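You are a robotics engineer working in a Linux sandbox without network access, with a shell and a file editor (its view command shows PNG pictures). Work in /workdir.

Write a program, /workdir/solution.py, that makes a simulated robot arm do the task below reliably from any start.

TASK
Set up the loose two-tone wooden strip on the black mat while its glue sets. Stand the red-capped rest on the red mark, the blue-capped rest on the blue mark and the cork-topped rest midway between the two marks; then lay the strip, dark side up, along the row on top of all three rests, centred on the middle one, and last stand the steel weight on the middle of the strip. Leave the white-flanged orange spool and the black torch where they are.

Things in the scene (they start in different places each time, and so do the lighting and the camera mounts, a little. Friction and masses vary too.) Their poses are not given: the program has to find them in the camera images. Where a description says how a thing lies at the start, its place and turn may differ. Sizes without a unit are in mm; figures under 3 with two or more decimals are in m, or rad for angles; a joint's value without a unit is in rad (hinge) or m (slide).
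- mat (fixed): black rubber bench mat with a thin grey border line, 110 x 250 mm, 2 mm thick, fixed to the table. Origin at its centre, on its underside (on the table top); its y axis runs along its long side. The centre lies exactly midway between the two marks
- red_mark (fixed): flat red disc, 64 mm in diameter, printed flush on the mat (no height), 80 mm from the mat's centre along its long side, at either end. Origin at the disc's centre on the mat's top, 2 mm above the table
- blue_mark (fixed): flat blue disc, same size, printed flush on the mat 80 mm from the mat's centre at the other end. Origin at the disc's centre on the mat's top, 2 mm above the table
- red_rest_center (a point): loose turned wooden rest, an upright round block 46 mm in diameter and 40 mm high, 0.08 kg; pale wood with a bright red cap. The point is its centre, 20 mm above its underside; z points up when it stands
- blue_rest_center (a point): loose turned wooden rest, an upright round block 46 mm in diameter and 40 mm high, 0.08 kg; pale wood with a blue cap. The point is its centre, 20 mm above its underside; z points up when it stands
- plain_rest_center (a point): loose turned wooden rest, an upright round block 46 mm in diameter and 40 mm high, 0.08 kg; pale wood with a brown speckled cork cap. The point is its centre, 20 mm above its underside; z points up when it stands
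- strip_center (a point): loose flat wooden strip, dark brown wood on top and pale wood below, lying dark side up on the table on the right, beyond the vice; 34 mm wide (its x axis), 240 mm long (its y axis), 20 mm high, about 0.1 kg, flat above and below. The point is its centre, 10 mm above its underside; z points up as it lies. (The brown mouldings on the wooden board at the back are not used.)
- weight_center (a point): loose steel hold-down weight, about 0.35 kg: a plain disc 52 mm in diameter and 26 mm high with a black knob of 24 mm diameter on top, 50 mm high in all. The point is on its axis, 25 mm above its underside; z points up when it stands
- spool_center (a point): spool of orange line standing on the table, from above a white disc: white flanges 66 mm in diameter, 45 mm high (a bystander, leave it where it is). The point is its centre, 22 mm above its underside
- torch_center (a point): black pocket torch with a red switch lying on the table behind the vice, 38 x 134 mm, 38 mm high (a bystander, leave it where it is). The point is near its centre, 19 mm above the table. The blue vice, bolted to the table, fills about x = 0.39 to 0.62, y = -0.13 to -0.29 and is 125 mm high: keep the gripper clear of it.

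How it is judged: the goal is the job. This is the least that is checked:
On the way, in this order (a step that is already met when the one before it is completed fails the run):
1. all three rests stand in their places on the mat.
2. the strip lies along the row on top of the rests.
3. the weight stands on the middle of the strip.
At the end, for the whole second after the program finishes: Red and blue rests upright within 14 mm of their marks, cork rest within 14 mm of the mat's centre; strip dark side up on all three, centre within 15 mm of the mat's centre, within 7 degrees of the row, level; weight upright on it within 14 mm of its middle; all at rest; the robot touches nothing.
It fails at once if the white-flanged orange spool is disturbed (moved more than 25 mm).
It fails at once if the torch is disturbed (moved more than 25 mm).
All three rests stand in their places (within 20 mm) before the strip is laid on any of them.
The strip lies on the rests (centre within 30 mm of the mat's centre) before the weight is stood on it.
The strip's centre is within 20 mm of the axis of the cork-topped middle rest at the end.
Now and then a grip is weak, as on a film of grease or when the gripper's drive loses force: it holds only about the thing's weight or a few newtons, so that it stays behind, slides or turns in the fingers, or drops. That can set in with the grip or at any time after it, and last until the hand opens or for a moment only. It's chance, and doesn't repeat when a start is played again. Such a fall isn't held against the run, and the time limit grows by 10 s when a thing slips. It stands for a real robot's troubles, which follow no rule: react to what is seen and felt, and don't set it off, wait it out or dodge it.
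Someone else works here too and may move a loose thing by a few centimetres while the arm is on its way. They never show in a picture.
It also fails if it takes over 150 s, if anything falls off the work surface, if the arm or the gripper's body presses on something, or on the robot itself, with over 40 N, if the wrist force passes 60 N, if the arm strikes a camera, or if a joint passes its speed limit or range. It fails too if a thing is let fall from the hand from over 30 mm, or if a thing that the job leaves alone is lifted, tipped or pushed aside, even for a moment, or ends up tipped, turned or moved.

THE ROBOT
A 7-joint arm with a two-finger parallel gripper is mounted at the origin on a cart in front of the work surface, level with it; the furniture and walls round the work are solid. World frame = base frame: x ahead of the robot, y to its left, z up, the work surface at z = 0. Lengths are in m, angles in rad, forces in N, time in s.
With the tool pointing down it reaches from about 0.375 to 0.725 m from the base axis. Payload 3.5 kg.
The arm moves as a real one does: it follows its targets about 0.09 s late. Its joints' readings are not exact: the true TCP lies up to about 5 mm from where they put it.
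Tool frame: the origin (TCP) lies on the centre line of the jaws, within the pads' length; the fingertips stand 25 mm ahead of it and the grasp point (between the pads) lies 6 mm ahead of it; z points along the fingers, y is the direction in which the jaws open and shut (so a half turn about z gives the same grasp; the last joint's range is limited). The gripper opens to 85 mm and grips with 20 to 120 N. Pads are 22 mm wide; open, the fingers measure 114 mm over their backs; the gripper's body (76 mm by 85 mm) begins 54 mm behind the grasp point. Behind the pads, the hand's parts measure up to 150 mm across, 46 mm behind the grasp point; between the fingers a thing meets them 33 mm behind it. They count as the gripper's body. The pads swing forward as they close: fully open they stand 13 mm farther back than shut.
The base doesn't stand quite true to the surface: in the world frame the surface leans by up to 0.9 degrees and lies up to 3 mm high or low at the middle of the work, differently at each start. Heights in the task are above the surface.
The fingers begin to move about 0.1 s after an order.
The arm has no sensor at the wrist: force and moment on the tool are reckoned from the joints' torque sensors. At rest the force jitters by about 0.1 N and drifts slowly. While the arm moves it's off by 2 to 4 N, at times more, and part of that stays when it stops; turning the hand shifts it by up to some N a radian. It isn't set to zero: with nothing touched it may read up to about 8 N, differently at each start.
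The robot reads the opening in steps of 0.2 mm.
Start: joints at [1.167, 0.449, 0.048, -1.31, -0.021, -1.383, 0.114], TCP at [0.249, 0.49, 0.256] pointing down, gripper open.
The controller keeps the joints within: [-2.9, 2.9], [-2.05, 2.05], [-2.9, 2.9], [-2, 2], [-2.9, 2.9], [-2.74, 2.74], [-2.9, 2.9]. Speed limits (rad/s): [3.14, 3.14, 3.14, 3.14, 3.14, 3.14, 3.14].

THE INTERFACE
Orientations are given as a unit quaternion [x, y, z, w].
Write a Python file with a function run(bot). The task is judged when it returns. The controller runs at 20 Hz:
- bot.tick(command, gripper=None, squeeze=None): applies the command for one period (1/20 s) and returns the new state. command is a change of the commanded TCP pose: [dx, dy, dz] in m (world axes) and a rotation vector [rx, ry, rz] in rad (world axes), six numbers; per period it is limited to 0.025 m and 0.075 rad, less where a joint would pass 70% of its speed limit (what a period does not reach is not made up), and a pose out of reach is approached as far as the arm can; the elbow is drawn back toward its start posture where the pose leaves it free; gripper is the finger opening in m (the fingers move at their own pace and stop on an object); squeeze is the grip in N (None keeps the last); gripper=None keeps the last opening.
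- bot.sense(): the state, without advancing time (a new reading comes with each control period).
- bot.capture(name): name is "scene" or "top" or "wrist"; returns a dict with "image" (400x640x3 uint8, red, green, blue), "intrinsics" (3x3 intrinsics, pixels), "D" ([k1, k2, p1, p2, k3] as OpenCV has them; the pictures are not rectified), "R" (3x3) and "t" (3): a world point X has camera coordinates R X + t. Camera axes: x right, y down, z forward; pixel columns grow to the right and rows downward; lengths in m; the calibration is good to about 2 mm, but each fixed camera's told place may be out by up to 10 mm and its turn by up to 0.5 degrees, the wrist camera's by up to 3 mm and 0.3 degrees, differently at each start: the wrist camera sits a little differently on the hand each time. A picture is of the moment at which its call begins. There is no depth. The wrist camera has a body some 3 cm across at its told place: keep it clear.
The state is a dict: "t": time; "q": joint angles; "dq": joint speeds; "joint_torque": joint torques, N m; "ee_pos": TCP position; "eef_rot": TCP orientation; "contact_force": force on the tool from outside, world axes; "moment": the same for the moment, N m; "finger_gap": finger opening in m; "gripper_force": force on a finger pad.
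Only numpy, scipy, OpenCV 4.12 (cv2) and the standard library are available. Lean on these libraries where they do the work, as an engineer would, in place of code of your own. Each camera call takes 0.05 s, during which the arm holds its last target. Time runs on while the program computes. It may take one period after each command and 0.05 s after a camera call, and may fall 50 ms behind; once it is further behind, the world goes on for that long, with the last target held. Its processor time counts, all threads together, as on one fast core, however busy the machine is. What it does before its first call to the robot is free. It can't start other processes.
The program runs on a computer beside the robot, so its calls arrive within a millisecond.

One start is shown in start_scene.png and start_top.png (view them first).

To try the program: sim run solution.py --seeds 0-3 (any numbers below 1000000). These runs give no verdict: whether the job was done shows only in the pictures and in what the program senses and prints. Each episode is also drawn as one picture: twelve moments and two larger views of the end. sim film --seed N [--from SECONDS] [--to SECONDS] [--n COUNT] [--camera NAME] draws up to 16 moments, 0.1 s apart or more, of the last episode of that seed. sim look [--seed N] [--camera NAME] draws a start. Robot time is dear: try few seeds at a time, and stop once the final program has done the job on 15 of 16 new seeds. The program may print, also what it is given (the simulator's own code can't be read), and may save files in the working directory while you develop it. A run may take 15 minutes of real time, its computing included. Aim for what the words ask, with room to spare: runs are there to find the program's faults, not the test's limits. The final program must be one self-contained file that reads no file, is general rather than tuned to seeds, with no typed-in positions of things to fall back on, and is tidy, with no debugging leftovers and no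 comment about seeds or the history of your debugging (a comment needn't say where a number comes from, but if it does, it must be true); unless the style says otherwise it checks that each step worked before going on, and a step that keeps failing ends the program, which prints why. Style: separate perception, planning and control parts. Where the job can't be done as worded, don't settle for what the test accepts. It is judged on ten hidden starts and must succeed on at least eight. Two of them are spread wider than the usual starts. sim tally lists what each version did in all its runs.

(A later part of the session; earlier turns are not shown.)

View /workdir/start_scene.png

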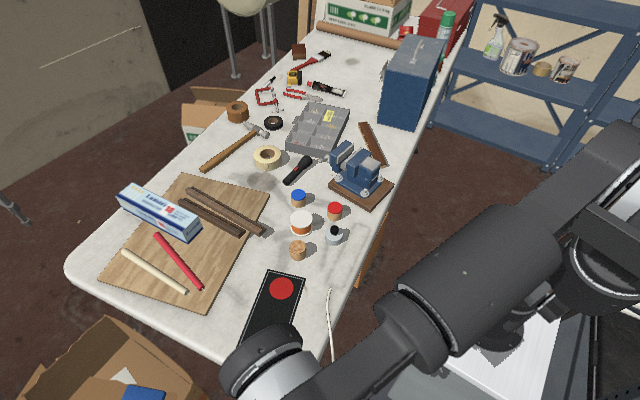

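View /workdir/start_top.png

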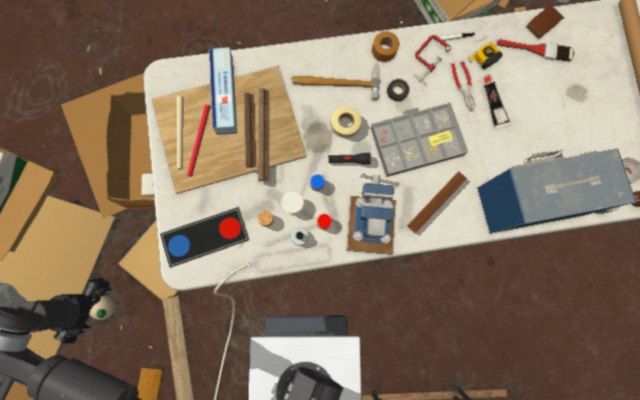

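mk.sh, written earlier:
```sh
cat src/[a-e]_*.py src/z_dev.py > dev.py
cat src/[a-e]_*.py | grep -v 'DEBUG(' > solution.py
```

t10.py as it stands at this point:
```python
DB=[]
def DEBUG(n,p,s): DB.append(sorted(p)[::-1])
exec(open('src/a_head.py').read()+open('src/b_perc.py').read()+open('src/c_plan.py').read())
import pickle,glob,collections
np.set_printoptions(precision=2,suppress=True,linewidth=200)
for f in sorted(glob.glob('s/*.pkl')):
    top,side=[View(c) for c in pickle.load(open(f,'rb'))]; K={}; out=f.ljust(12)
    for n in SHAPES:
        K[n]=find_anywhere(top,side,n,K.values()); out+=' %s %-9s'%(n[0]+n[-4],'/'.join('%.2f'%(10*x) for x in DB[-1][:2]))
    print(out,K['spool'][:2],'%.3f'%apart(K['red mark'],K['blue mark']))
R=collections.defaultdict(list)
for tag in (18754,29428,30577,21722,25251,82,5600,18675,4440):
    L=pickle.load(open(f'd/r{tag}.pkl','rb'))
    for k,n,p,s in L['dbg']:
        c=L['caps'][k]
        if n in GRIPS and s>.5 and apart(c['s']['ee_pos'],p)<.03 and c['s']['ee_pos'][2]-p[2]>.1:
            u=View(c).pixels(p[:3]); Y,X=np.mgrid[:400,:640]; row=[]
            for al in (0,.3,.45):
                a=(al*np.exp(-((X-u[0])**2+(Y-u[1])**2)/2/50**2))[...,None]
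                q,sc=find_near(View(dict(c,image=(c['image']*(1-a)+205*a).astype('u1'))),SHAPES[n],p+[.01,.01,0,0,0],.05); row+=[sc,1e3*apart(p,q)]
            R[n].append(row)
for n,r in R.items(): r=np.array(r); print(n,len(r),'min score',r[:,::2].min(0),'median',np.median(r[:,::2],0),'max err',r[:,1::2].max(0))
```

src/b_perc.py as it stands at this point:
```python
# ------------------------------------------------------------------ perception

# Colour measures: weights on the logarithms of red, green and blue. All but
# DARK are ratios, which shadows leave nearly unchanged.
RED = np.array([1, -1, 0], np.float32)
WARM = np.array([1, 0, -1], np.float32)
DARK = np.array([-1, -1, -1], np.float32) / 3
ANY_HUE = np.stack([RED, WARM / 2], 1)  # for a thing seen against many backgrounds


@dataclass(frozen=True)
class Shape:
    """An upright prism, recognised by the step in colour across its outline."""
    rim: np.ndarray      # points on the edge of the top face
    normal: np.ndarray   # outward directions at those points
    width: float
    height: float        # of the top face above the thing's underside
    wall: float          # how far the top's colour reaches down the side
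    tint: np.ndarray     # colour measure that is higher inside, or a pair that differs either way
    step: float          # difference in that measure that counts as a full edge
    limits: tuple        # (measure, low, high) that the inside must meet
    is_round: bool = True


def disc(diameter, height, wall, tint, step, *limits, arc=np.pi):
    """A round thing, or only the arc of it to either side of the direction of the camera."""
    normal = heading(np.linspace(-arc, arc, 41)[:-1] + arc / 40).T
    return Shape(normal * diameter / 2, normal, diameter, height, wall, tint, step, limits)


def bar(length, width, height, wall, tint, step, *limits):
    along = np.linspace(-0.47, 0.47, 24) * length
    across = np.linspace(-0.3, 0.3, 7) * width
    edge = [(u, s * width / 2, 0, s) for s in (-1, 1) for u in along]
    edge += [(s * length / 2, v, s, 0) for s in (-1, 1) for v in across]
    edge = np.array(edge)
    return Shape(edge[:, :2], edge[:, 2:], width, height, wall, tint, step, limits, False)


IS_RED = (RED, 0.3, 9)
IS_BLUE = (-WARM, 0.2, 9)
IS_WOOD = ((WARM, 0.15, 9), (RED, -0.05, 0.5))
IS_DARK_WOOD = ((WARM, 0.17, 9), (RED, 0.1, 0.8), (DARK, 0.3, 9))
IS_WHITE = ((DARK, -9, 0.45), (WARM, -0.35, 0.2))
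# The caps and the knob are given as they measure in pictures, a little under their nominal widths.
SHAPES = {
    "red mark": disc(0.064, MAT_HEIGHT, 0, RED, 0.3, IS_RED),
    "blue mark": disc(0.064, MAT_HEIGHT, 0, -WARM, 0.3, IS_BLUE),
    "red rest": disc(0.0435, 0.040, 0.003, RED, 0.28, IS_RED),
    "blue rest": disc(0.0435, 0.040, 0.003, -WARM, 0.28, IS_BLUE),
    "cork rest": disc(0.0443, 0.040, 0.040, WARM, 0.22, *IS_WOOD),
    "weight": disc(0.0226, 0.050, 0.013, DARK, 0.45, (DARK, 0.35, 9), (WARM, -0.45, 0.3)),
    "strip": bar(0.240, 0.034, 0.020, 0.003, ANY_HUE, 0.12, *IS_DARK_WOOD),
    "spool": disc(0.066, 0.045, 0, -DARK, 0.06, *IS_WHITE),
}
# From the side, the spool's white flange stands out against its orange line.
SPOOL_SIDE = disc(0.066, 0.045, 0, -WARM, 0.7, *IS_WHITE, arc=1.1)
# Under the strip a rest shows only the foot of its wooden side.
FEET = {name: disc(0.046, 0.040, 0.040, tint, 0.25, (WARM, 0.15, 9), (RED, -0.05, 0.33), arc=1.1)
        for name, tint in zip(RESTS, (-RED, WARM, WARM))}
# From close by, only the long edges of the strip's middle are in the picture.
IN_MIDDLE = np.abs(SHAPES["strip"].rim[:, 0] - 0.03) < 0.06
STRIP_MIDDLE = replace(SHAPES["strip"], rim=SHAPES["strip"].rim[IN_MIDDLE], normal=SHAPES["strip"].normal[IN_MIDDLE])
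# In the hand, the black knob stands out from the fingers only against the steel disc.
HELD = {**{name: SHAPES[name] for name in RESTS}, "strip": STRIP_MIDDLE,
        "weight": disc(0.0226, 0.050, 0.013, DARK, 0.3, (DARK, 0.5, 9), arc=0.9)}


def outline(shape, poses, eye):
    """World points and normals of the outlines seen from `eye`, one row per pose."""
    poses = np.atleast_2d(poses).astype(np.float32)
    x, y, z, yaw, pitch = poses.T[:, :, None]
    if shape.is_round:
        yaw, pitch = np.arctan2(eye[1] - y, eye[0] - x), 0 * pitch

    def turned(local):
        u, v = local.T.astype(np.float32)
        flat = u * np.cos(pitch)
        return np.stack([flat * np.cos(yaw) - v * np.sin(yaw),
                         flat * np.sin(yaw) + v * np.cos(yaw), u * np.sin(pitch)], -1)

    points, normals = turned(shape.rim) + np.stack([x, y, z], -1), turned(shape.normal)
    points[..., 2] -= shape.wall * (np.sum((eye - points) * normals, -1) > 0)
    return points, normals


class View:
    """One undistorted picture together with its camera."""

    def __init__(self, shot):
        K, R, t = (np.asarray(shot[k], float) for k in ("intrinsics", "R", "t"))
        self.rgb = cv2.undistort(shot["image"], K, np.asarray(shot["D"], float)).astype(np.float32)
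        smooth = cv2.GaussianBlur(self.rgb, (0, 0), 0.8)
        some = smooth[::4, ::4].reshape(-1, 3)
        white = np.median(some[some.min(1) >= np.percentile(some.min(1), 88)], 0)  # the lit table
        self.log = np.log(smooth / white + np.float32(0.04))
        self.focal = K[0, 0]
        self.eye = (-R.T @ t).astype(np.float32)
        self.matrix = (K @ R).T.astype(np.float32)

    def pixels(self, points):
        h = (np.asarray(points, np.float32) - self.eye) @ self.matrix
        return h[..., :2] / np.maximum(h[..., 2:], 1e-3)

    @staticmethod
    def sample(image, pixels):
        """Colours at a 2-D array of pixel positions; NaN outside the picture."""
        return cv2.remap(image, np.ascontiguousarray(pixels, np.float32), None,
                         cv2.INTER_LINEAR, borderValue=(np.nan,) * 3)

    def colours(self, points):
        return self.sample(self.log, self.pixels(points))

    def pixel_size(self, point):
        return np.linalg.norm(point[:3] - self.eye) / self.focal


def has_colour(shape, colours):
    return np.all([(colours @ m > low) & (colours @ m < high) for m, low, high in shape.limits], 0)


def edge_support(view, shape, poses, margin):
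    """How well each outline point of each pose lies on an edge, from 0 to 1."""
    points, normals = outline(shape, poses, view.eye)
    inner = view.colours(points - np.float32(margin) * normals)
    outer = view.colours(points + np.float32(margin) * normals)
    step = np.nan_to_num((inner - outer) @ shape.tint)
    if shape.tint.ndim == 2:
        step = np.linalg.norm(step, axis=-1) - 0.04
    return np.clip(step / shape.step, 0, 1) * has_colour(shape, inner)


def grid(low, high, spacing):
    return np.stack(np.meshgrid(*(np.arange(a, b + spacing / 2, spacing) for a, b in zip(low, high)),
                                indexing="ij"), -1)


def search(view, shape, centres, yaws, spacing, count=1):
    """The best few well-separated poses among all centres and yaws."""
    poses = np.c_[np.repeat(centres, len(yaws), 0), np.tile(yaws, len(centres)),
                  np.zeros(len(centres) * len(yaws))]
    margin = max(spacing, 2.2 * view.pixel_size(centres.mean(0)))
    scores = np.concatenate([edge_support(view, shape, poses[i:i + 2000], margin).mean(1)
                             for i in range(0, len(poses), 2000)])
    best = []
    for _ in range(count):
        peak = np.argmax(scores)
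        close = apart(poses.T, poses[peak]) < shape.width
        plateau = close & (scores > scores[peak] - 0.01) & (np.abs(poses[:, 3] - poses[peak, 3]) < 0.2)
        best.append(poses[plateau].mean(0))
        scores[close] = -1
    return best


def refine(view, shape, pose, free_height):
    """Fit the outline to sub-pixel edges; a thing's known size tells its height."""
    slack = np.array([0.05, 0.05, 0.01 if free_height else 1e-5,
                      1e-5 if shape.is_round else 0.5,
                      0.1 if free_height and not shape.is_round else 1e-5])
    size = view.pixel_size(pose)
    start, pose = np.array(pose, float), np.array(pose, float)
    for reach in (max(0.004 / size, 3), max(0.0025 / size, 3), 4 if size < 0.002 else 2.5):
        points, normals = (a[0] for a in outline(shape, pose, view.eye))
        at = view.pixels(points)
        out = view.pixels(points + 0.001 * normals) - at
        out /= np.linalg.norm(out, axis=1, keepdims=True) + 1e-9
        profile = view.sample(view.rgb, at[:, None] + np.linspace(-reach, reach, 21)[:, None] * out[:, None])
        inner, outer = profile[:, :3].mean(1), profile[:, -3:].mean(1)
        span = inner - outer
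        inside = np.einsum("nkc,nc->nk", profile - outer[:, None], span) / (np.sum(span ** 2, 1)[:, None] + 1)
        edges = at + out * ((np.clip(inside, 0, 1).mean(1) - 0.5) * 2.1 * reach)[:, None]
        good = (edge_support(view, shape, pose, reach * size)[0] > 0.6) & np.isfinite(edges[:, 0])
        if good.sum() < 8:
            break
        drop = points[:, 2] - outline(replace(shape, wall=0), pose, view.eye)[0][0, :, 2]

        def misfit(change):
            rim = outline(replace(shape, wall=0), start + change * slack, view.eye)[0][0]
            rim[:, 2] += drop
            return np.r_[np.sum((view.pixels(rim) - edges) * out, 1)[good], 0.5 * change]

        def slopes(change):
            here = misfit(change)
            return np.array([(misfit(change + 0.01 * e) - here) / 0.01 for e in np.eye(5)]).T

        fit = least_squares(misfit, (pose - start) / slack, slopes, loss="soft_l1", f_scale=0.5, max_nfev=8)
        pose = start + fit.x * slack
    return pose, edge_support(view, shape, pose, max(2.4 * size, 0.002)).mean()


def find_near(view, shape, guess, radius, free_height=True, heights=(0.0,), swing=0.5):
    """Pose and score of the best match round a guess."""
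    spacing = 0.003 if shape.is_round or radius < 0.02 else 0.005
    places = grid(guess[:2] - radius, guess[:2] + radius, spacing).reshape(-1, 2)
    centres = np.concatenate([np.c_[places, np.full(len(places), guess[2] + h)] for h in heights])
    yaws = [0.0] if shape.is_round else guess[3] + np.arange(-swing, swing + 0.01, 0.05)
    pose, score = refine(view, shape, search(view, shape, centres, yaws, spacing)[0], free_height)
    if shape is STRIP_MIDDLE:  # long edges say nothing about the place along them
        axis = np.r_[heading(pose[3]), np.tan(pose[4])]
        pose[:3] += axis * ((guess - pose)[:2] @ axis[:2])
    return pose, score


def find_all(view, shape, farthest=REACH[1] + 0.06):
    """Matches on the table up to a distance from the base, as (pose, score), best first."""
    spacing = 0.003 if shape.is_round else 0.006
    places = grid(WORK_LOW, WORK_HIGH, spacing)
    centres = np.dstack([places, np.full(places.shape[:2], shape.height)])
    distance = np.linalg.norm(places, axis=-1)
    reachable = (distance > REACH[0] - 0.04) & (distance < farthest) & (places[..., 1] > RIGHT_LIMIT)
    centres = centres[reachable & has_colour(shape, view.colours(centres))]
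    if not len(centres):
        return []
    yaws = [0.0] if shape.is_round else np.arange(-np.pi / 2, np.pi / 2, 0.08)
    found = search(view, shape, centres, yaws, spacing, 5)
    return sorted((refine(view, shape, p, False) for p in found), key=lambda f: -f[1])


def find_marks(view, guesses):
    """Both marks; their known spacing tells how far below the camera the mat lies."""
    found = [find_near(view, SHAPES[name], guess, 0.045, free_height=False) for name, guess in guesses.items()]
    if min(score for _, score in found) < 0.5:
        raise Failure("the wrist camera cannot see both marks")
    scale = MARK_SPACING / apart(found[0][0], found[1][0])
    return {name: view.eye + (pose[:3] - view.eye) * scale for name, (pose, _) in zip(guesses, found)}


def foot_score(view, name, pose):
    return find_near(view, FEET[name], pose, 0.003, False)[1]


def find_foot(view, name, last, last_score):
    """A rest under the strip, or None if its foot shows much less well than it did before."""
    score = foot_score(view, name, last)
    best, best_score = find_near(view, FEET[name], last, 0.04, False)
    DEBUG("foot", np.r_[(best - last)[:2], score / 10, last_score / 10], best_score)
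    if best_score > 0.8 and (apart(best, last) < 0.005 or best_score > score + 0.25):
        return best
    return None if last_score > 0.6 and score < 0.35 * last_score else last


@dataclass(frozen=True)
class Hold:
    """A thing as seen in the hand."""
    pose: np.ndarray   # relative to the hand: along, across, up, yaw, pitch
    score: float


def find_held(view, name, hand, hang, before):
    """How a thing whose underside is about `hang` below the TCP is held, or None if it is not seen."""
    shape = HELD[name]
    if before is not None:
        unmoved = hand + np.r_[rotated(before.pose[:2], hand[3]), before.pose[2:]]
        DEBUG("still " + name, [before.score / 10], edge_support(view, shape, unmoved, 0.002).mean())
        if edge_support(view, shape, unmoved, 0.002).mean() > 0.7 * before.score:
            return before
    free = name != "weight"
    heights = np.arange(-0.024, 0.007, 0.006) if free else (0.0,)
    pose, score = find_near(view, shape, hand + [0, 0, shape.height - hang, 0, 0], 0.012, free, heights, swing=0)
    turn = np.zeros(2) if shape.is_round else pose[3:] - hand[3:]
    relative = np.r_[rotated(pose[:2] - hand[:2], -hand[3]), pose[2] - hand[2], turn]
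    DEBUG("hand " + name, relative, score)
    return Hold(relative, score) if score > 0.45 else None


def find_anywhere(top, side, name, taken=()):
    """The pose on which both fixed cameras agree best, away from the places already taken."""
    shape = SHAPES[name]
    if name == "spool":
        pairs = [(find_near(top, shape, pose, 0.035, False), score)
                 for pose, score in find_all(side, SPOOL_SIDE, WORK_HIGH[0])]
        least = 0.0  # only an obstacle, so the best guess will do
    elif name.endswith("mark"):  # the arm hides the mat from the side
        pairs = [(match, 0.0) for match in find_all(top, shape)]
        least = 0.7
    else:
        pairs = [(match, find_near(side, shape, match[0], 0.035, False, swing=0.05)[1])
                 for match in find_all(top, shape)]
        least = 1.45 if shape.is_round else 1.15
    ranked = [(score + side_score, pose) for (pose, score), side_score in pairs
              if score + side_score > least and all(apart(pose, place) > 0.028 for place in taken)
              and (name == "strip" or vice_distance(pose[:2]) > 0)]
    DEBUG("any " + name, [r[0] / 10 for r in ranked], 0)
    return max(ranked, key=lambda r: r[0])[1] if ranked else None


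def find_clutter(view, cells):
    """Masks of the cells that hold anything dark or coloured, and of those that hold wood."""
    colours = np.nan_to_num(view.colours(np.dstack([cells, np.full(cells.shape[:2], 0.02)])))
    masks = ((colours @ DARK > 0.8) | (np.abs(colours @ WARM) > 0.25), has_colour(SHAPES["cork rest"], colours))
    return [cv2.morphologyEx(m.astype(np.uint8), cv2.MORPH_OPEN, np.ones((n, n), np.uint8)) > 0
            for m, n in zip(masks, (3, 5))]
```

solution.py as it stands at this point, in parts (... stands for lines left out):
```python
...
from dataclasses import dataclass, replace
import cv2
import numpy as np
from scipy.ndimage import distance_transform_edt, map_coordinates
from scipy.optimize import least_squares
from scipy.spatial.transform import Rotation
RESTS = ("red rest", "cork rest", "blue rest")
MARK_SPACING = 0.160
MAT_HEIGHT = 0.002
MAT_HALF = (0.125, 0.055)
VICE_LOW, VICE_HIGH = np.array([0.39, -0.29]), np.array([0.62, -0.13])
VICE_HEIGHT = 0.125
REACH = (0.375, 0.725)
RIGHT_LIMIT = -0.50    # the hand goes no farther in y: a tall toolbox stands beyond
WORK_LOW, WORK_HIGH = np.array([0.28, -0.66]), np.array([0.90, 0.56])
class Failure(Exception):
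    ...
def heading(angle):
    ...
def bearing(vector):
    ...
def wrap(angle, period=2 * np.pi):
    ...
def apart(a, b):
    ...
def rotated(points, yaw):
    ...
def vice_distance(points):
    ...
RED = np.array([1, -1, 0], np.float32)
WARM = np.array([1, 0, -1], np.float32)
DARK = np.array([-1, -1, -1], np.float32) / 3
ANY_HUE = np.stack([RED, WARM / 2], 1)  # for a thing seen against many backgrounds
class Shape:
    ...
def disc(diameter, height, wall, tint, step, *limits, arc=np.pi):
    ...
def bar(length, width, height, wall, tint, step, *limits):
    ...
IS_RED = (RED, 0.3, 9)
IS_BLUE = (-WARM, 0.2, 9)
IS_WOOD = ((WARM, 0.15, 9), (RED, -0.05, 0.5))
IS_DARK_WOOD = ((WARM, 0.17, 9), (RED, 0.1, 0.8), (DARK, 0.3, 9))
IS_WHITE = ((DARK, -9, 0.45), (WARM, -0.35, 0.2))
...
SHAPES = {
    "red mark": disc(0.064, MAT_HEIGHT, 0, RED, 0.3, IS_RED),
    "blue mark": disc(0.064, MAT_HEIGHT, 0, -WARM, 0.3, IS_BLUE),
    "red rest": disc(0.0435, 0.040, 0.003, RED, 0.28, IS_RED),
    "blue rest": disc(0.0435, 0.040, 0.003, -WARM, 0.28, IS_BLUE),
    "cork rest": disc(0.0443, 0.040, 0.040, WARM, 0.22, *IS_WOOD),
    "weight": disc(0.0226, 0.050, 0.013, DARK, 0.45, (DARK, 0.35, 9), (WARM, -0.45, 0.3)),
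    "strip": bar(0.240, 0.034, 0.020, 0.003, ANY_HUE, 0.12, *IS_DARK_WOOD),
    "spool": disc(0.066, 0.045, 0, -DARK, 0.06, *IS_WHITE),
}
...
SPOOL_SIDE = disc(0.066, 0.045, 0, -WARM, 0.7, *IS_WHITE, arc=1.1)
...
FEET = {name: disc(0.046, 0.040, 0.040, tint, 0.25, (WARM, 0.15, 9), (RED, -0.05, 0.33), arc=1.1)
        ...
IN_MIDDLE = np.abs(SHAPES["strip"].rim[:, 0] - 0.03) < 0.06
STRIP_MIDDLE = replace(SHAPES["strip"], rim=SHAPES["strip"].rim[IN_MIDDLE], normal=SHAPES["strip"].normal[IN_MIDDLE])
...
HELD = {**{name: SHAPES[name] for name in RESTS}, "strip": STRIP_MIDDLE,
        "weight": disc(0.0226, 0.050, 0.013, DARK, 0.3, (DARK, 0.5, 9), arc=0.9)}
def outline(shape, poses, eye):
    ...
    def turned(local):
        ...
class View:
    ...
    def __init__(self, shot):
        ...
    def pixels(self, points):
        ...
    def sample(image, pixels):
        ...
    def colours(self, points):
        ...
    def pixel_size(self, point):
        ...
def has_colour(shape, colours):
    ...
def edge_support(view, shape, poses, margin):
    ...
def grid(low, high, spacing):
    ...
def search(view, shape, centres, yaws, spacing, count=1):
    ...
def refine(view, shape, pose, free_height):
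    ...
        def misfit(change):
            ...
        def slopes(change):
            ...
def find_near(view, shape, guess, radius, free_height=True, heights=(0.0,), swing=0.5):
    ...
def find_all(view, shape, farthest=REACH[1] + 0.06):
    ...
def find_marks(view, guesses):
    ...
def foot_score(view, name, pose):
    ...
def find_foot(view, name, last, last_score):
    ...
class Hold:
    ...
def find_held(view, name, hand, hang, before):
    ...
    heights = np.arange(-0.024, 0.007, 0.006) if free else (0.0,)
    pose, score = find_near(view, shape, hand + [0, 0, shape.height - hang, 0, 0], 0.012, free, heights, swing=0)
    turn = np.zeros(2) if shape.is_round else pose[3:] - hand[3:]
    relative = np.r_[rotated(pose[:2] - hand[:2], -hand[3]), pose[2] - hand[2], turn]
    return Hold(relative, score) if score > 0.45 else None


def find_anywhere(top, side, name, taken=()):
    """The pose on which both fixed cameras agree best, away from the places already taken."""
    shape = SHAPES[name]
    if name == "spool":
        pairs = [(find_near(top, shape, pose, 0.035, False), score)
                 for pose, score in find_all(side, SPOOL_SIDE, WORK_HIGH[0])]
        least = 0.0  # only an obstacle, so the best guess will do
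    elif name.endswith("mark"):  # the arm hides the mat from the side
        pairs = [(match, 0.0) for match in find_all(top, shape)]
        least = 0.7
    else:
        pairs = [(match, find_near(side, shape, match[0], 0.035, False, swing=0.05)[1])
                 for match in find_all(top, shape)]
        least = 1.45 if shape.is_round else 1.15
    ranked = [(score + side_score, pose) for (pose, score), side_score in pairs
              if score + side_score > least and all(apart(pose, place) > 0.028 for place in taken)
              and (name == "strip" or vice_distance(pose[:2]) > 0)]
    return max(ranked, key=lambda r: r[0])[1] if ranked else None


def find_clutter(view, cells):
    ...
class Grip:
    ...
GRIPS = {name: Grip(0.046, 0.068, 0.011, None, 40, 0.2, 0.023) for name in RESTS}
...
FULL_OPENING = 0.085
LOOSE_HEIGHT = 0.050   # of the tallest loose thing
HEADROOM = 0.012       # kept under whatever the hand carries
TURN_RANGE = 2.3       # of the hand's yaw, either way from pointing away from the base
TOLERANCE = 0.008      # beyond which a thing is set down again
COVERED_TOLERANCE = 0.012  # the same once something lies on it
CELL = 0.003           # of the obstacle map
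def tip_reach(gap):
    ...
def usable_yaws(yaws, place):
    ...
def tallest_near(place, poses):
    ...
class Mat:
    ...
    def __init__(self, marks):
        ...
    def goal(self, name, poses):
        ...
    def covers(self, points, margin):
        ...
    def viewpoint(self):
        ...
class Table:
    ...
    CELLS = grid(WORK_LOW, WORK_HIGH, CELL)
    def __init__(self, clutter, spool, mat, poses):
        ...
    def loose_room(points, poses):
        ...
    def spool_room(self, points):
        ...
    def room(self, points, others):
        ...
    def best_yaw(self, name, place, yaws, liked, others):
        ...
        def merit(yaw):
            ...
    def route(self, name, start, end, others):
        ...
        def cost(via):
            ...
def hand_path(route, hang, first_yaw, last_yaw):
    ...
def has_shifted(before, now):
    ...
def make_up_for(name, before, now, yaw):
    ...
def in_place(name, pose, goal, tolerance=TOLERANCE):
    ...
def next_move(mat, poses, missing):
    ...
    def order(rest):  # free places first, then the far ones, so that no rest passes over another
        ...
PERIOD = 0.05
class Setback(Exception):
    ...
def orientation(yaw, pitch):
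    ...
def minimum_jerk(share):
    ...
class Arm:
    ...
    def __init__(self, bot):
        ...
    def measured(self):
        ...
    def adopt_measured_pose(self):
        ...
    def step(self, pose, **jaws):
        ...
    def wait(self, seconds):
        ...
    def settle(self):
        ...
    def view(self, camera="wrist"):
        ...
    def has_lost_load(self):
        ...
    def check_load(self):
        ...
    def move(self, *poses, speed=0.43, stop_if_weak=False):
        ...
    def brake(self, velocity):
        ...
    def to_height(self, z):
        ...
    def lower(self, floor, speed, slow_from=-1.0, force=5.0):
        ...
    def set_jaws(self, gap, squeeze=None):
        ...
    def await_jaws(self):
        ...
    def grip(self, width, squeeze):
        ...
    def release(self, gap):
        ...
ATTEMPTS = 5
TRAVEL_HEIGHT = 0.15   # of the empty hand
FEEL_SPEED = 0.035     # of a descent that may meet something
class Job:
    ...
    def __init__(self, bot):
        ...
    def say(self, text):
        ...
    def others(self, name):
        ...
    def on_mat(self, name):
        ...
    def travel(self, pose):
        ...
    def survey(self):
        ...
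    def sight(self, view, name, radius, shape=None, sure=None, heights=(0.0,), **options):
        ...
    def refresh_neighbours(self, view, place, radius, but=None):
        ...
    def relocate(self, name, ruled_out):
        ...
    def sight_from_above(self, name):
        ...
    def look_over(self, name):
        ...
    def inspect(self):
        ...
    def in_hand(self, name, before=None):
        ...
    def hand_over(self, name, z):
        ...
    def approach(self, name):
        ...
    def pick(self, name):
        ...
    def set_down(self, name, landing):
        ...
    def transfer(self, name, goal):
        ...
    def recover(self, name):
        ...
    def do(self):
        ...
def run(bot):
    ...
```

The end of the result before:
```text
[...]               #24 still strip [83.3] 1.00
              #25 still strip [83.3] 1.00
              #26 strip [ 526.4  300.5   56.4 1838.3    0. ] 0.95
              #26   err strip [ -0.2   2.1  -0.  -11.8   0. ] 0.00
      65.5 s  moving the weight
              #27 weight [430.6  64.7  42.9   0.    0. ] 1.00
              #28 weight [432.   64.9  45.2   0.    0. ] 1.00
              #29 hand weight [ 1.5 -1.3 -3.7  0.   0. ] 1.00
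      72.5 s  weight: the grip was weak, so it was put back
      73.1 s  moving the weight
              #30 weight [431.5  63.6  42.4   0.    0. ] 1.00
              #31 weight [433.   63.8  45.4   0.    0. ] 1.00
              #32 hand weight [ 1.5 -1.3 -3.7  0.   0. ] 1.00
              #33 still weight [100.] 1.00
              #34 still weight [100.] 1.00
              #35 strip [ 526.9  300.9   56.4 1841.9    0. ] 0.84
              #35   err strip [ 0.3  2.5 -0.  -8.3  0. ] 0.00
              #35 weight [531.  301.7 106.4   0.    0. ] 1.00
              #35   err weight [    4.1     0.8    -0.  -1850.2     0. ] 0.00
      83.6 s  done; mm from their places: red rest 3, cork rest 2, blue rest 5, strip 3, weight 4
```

```bash
cd /workdir; cat > t11.py <<'E'
def DEBUG(*a): pass
exec(open('src/a_head.py').read()+open('src/b_perc.py').read())
import pickle,glob
np.set_printoptions(precision=2,suppress=True,linewidth=200)
rng=np.random.default_rng(0); A=[]
for f in sorted(glob.glob('d/r*.pkl')):
  L=pickle.load(open(f,'rb')); D=L['dbg']
  for i,(k,n,p,s) in enumerate(D):
    if n=='  err strip' and D[i-1][3]>.45 and abs(p[4])<.05:
        goal=D[i-1][2]-p; v=View(L['caps'][k]); r=[]
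        for j in range(8):
            q,s=find_near(v,SHAPES['strip'],goal+np.r_[rng.uniform(-.003,.003,2),0,0,0],.04,False,swing=.2); r.append(np.r_[(q-goal)[[0,1,3]]*1e3,s])
        r=np.array(r); A.append(np.r_[np.ptp(r[:,:3],axis=0),r[:,3].min(),np.abs(r[:,2]).max()])
A=np.array(A); print(len(A),'spread x,y,yaw | min score | max yaw'); print(np.sort(A,0)[[0,1,2,len(A)//2,-3,-2,-1]])
E
python3 t11.py
python3 - <<'E'
def rep(s,a,b):
    assert a in s,a
    return s.replace(a,b)
s=open('src/b_perc.py').read()
s=rep(s,'''    pose, score = refine(view, shape, search(view, shape, centres, yaws, spacing)[0], free_height)
''','''    pose = search(view, shape, centres, yaws, spacing)[0]
    if spacing > 0.003:  # a finer pass, to tell the strip's top edge from its lower one
        centres = pose[:3] + np.pad(grid((-0.006, -0.006), (0.006, 0.006), 0.0015).reshape(-1, 2), ((0, 0), (0, 1)))
        pose = search(view, shape, centres, pose[3] + np.linspace(-0.05, 0.05, 11), 0.002)[0]
    pose, score = refine(view, shape, pose, free_height)
''')
s=rep(s,'''        pairs = [(match, find_near(side, shape, match[0], 0.035, False, swing=0.05)[1])
                 for match in find_all(top, shape)]
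''','''        pairs = [(match, find_near(side, shape, match[0], 0.035, False, swing=0.05)[1])
                 for match in find_all(top, shape)]
        if name == "weight":  # unlike the end of the torch, the knob has light steel all round it
            pairs = [((pose, (score + np.percentile(edge_support(top, shape, pose, 0.009), 10)) / 2), side_score)
                     for (pose, score), side_score in pairs]
''')
open('src/b_perc.py','w').write(s)
E
python3 t11.py; OMP_NUM_THREADS=1 python3 t10.py | sed -E 's/.* (wi .*) sp.*/\1/' | paste - - - 
```

```text
29 spread x,y,yaw | min score | max yaw
[[ 0.    0.04  0.13  0.42  0.39]
 [ 0.02  0.04  0.22  0.44  3.71]
 [ 0.09  0.05  0.75  0.54  3.75]
 [ 1.31  0.24 16.61  0.78 14.  ]
 [ 4.79  0.98 30.25  0.99 32.85]
 [ 4.98  1.03 30.58  1.   38.21]
 [ 5.78  1.23 74.7   1.   68.19]]
29 spread x,y,yaw | min score | max yaw
[[ 0.    0.    0.03  0.53  0.41]
 [ 0.    0.    0.07  0.6   2.26]
 [ 0.    0.01  0.08  0.61  2.54]
 [ 0.11  0.05  2.6   0.84  8.83]
 [ 1.12  0.3  20.23  1.   32.74]
 [ 1.7   0.33 21.95  1.   37.02]
 [ 2.03  1.03 22.91  1.   39.07]]
wi 2.00/1.87 st 1.90     	wi 2.00/1.53 st 1.99     	wi 2.00/1.55 st 2.00     
wi 2.00/1.68 st 2.00/2.00	wi 2.00/1.55 st 1.80     	wi 2.00/1.70 st 1.95     
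wi 2.00/1.79 st 1.99     	wi 2.00/1.71 st 1.74/1.49	wi 2.00/1.56 st 2.00     
wi 2.00/1.48 st 2.00     	wi 2.00/1.82 st 2.00     	wi 2.00/1.75 st 1.87     
wi 2.00/1.76 st 2.00     	wi 2.00/1.60 st 2.00     	wi 2.00/1.79 st 2.00     
wi 2.00/1.77 st 2.00/1.71	wi 2.00/1.59 st 1.99     	wi 2.00/1.49 st 2.00     
wi 2.00/1.53 st 2.00/2.00	wi 2.00/1.63 st 1.89     	wi 2.00      st 2.00     
wi 2.00/1.80 st 2.00     	wi 2.00/1.65 st 1.99     	wi 2.00/1.78 st 2.00/1.97
wi 2.00/1.78 st 2.00     	wi 2.00/1.77 st 1.90/1.58	wi 2.00/1.75 st 2.00/1.65
wi 2.00/1.49 st 1.95     	blue rest 11 min score [1.   0.97 0.87] median [1. 1. 1.] max err [0.01 0.06 0.11]	cork rest 11 min score [0.98 0.59 0.14] median [1.   0.98 0.69] max err [1.39 1.47 7.07]
red rest 10 min score [1.   0.77 0.52] median [1. 1. 1.] max err [0.14 0.1  0.73]	strip 11 min score [0.82 0.74 0.61] median [0.99 0.95 0.85] max err [3.32 3.16 2.88]	weight 9 min score [1.   0.56 0.18] median [1.   1.   0.89] max err [ 0.07  1.75 76.49]
```

```bash
cd /workdir; cat > t12.py <<'E'
def DEBUG(*a): pass
exec(open('src/a_head.py').read()+open('src/b_perc.py').read())
import pickle,glob
np.set_printoptions(precision=2,suppress=True,linewidth=200)
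S=SHAPES['weight']
for f in sorted(glob.glob('s/*.pkl'))[::2]:
    top,side=[View(c) for c in pickle.load(open(f,'rb'))]; a=find_anywhere(top,side,'weight'); b=find_anywhere(top,side,'weight',[a])
    def ring(p): return (top.colours(outline(S,p,top.eye)[0]+.008*outline(S,p,top.eye)[1])@DARK).max()
    print(a[:2],'%.2f'%ring(a),b is not None and (b[:2],'%.2f'%ring(b)))
E
python3 t12.py
```

```text
[0.45 0.1 ] -0.02 (array([0.62, 0.08]), '1.49')
[ 0.54 -0.07] 0.48 (array([0.46, 0.17]), '1.17')
[ 0.64 -0.03] 0.18 (array([ 0.64, -0.2 ]), '0.97')
[ 0.44 -0.  ] 0.63 (array([0.51, 0.4 ]), '1.49')
[0.5  0.12] -0.01 (array([0.44, 0.37]), '1.06')
[ 0.45 -0.01] 0.03 (array([0.45, 0.2 ]), '1.47')
[0.51 0.06] 0.04 (array([0.46, 0.4 ]), '1.40')
[0.47 0.02] 0.40 (array([0.4 , 0.13]), '1.49')
[0.56 0.03] -0.01 (array([0.54, 0.41]), '1.43')
[0.62 0.09] 0.04 (array([0.52, 0.39]), '1.43')
[0.42 0.  ] 0.03 False
[ 0.52 -0.05] 0.40 (array([0.55, 0.35]), '1.44')
[ 0.54 -0.06] 0.09 (array([0.48, 0.41]), '1.42')
[0.48 0.03] 0.39 (array([0.51, 0.33]), '1.49')
```

```bash
cd /workdir; python3 - <<'E'
def rep(s,a,b):
    assert a in s,a
    return s.replace(a,b)
s=open('src/b_perc.py').read()
a=s.index('        if name == "weight":  # unlike'); b=s.index('        least = 1.45')
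s=s[:a]+'''        if name == "weight":  # unlike other dark spots, the knob has light steel all round it
            pairs = [(match, score - max(0, darkest_beside(top, shape, match[0]) - 0.7)) for match, score in pairs]
'''+s[b:]
s=rep(s,"def find_anywhere(",'''def darkest_beside(view, shape, pose):
    points, normals = outline(shape, pose, view.eye)
    return np.max(view.colours(points + 0.008 * normals) @ DARK)


def find_anywhere(''')
open('src/b_perc.py','w').write(s)
E
OMP_NUM_THREADS=1 python3 t10.py | head -29 | sed -E 's/.* (wi .*) st.*/\1/' | paste - - - - - -; sh mk.sh; awk 'length>120' solution.py; sim run solution.py --seeds 200-207 | tee fin2.txt | grep -vE 'printed:|drawn'
```

```text
wi 2.00     	wi 2.00     	wi 2.00     	wi 2.00     	wi 2.00     	wi 2.00     
wi 2.00     	wi 2.00     	wi 2.00     	wi 2.00     	wi 2.00     	wi 2.00     
wi 2.00     	wi 2.00     	wi 2.00     	wi 2.00     	wi 2.00     	wi 2.00/1.71
wi 2.00     	wi 2.00     	wi 2.00     	wi 2.00     	wi 2.00     	wi 2.00     
wi 2.00     	wi 2.00     	wi 2.00     	wi 2.00/1.47	blue rest 11 min score [1.   0.97 0.87] median [1. 1. 1.] max err [0.01 0.06 0.11]	
seed 200: ran (78.48 s, 2.38 s of it while the program computed)
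  peaks (forces smoothed over 0.04 s; joint_speed as a share of its limit): {'wrist_N': 17.11, 'joint_speed': 0.6}
       4.0 s  moving the red rest
      13.0 s  the red rest is held weakly
      18.4 s  moving the cork rest
      31.9 s  moving the blue rest
      45.3 s  moving the strip
      62.9 s  moving the weight
      77.1 s  done; mm from their places: red rest 3, cork rest 2, blue rest 1, strip 1, weight 2
seed 201: ran (94.48 s, 2.93 s of it while the program computed)
  peaks (forces smoothed over 0.04 s; joint_speed as a share of its limit): {'wrist_N': 15.61, 'joint_speed': 0.56}
       4.4 s  moving the red rest
      18.6 s  moving the cork rest
      26.8 s  cork rest: the grip was weak, so it was put back
      27.6 s  moving the cork rest
      33.5 s  cork rest: the grip was weak, so it was put back
      34.3 s  moving the cork rest
      47.8 s  moving the blue rest
      62.5 s  moving the strip
      80.5 s  moving the weight
      93.0 s  done; mm from their places: red rest 3, cork rest 1, blue rest 3, strip 1, weight 3
seed 202: ran (80.15 s, 2.35 s of it while the program computed)
  peaks (forces smoothed over 0.04 s; joint_speed as a share of its limit): {'wrist_N': 17.34, 'joint_speed': 0.65}
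       4.2 s  moving the blue rest
      17.8 s  moving the cork rest
      33.6 s  moving the red rest
      48.4 s  moving the strip
      66.3 s  moving the weight
      78.7 s  done; mm from their places: red rest 2, cork rest 4, blue rest 5, strip 6, weight 5
seed 203: ran (94.46 s, 2.36 s of it while the program computed)
  peaks (forces smoothed over 0.04 s; joint_speed as a share of its limit): {'wrist_N': 17.98, 'joint_speed': 0.53}; upsets: ['red_rest was moved 23 mm at 4.9 s']
       3.9 s  moving the red rest
      20.1 s  moving the cork rest
      35.0 s  moving the blue rest
      42.6 s  blue rest: the grip was weak, so it was put back
      43.3 s  moving the blue rest
      49.3 s  blue rest: the grip was weak, so it was put back
      50.1 s  moving the blue rest
      63.2 s  moving the strip
      80.9 s  moving the weight
      93.0 s  done; mm from their places: red rest 3, cork rest 2, blue rest 4, strip 3, weight 2
seed 204: ran (78.49 s, 2.44 s of it while the program computed)
  peaks (forces smoothed over 0.04 s; joint_speed as a share of its limit): {'wrist_N': 16.39, 'joint_speed': 0.64}
       4.0 s  moving the red rest
      17.5 s  moving the cork rest
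      32.2 s  moving the blue rest
      44.6 s  moving the strip
      62.8 s  moving the weight
      77.1 s  done; mm from their places: red rest 4, cork rest 2, blue rest 2, strip 3, weight 1
seed 205: ran (78.28 s, 2.27 s of it while the program computed)
  peaks (forces smoothed over 0.04 s; joint_speed as a share of its limit): {'wrist_N': 17.33, 'joint_speed': 0.44}; upsets: ['red_rest was moved 21 mm at 4.7 s']
       3.9 s  moving the red rest
      18.2 s  moving the cork rest
      33.0 s  moving the blue rest
      45.9 s  moving the strip
      58.8 s  the strip is held weakly
      63.7 s  moving the weight
      76.8 s  done; mm from their places: red rest 3, cork rest 1, blue rest 2, strip 3, weight 2
seed 206: ran (79.78 s, 2.48 s of it while the program computed)
  peaks (forces smoothed over 0.04 s; joint_speed as a share of its limit): {'wrist_N': 17.06, 'joint_speed': 0.63}; upsets: ['red_rest was moved 22 mm at 5.9 s']
       4.0 s  moving the blue rest
      19.0 s  moving the cork rest
      27.1 s  the cork rest is held weakly
      32.5 s  moving the red rest
      46.5 s  moving the strip
      64.6 s  moving the weight
      78.3 s  done; mm from their places: red rest 2, cork rest 2, blue rest 3, strip 4, weight 2
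seed 207: ran (75.7 s, 2.5 s of it while the program computed)
  peaks (forces smoothed over 0.04 s; joint_speed as a share of its limit): {'wrist_N': 17.99, 'joint_speed': 0.59}; upsets: ['red_rest was moved 16 mm at 3.7 s']
       4.3 s  moving the blue rest
      19.4 s  moving the cork rest
      32.7 s  moving the red rest
      45.5 s  moving the strip
      62.5 s  moving the weight
      74.3 s  done; mm from their places: red rest 4, cork rest 1, blue rest 1, strip 4, weight 3
8 run
```

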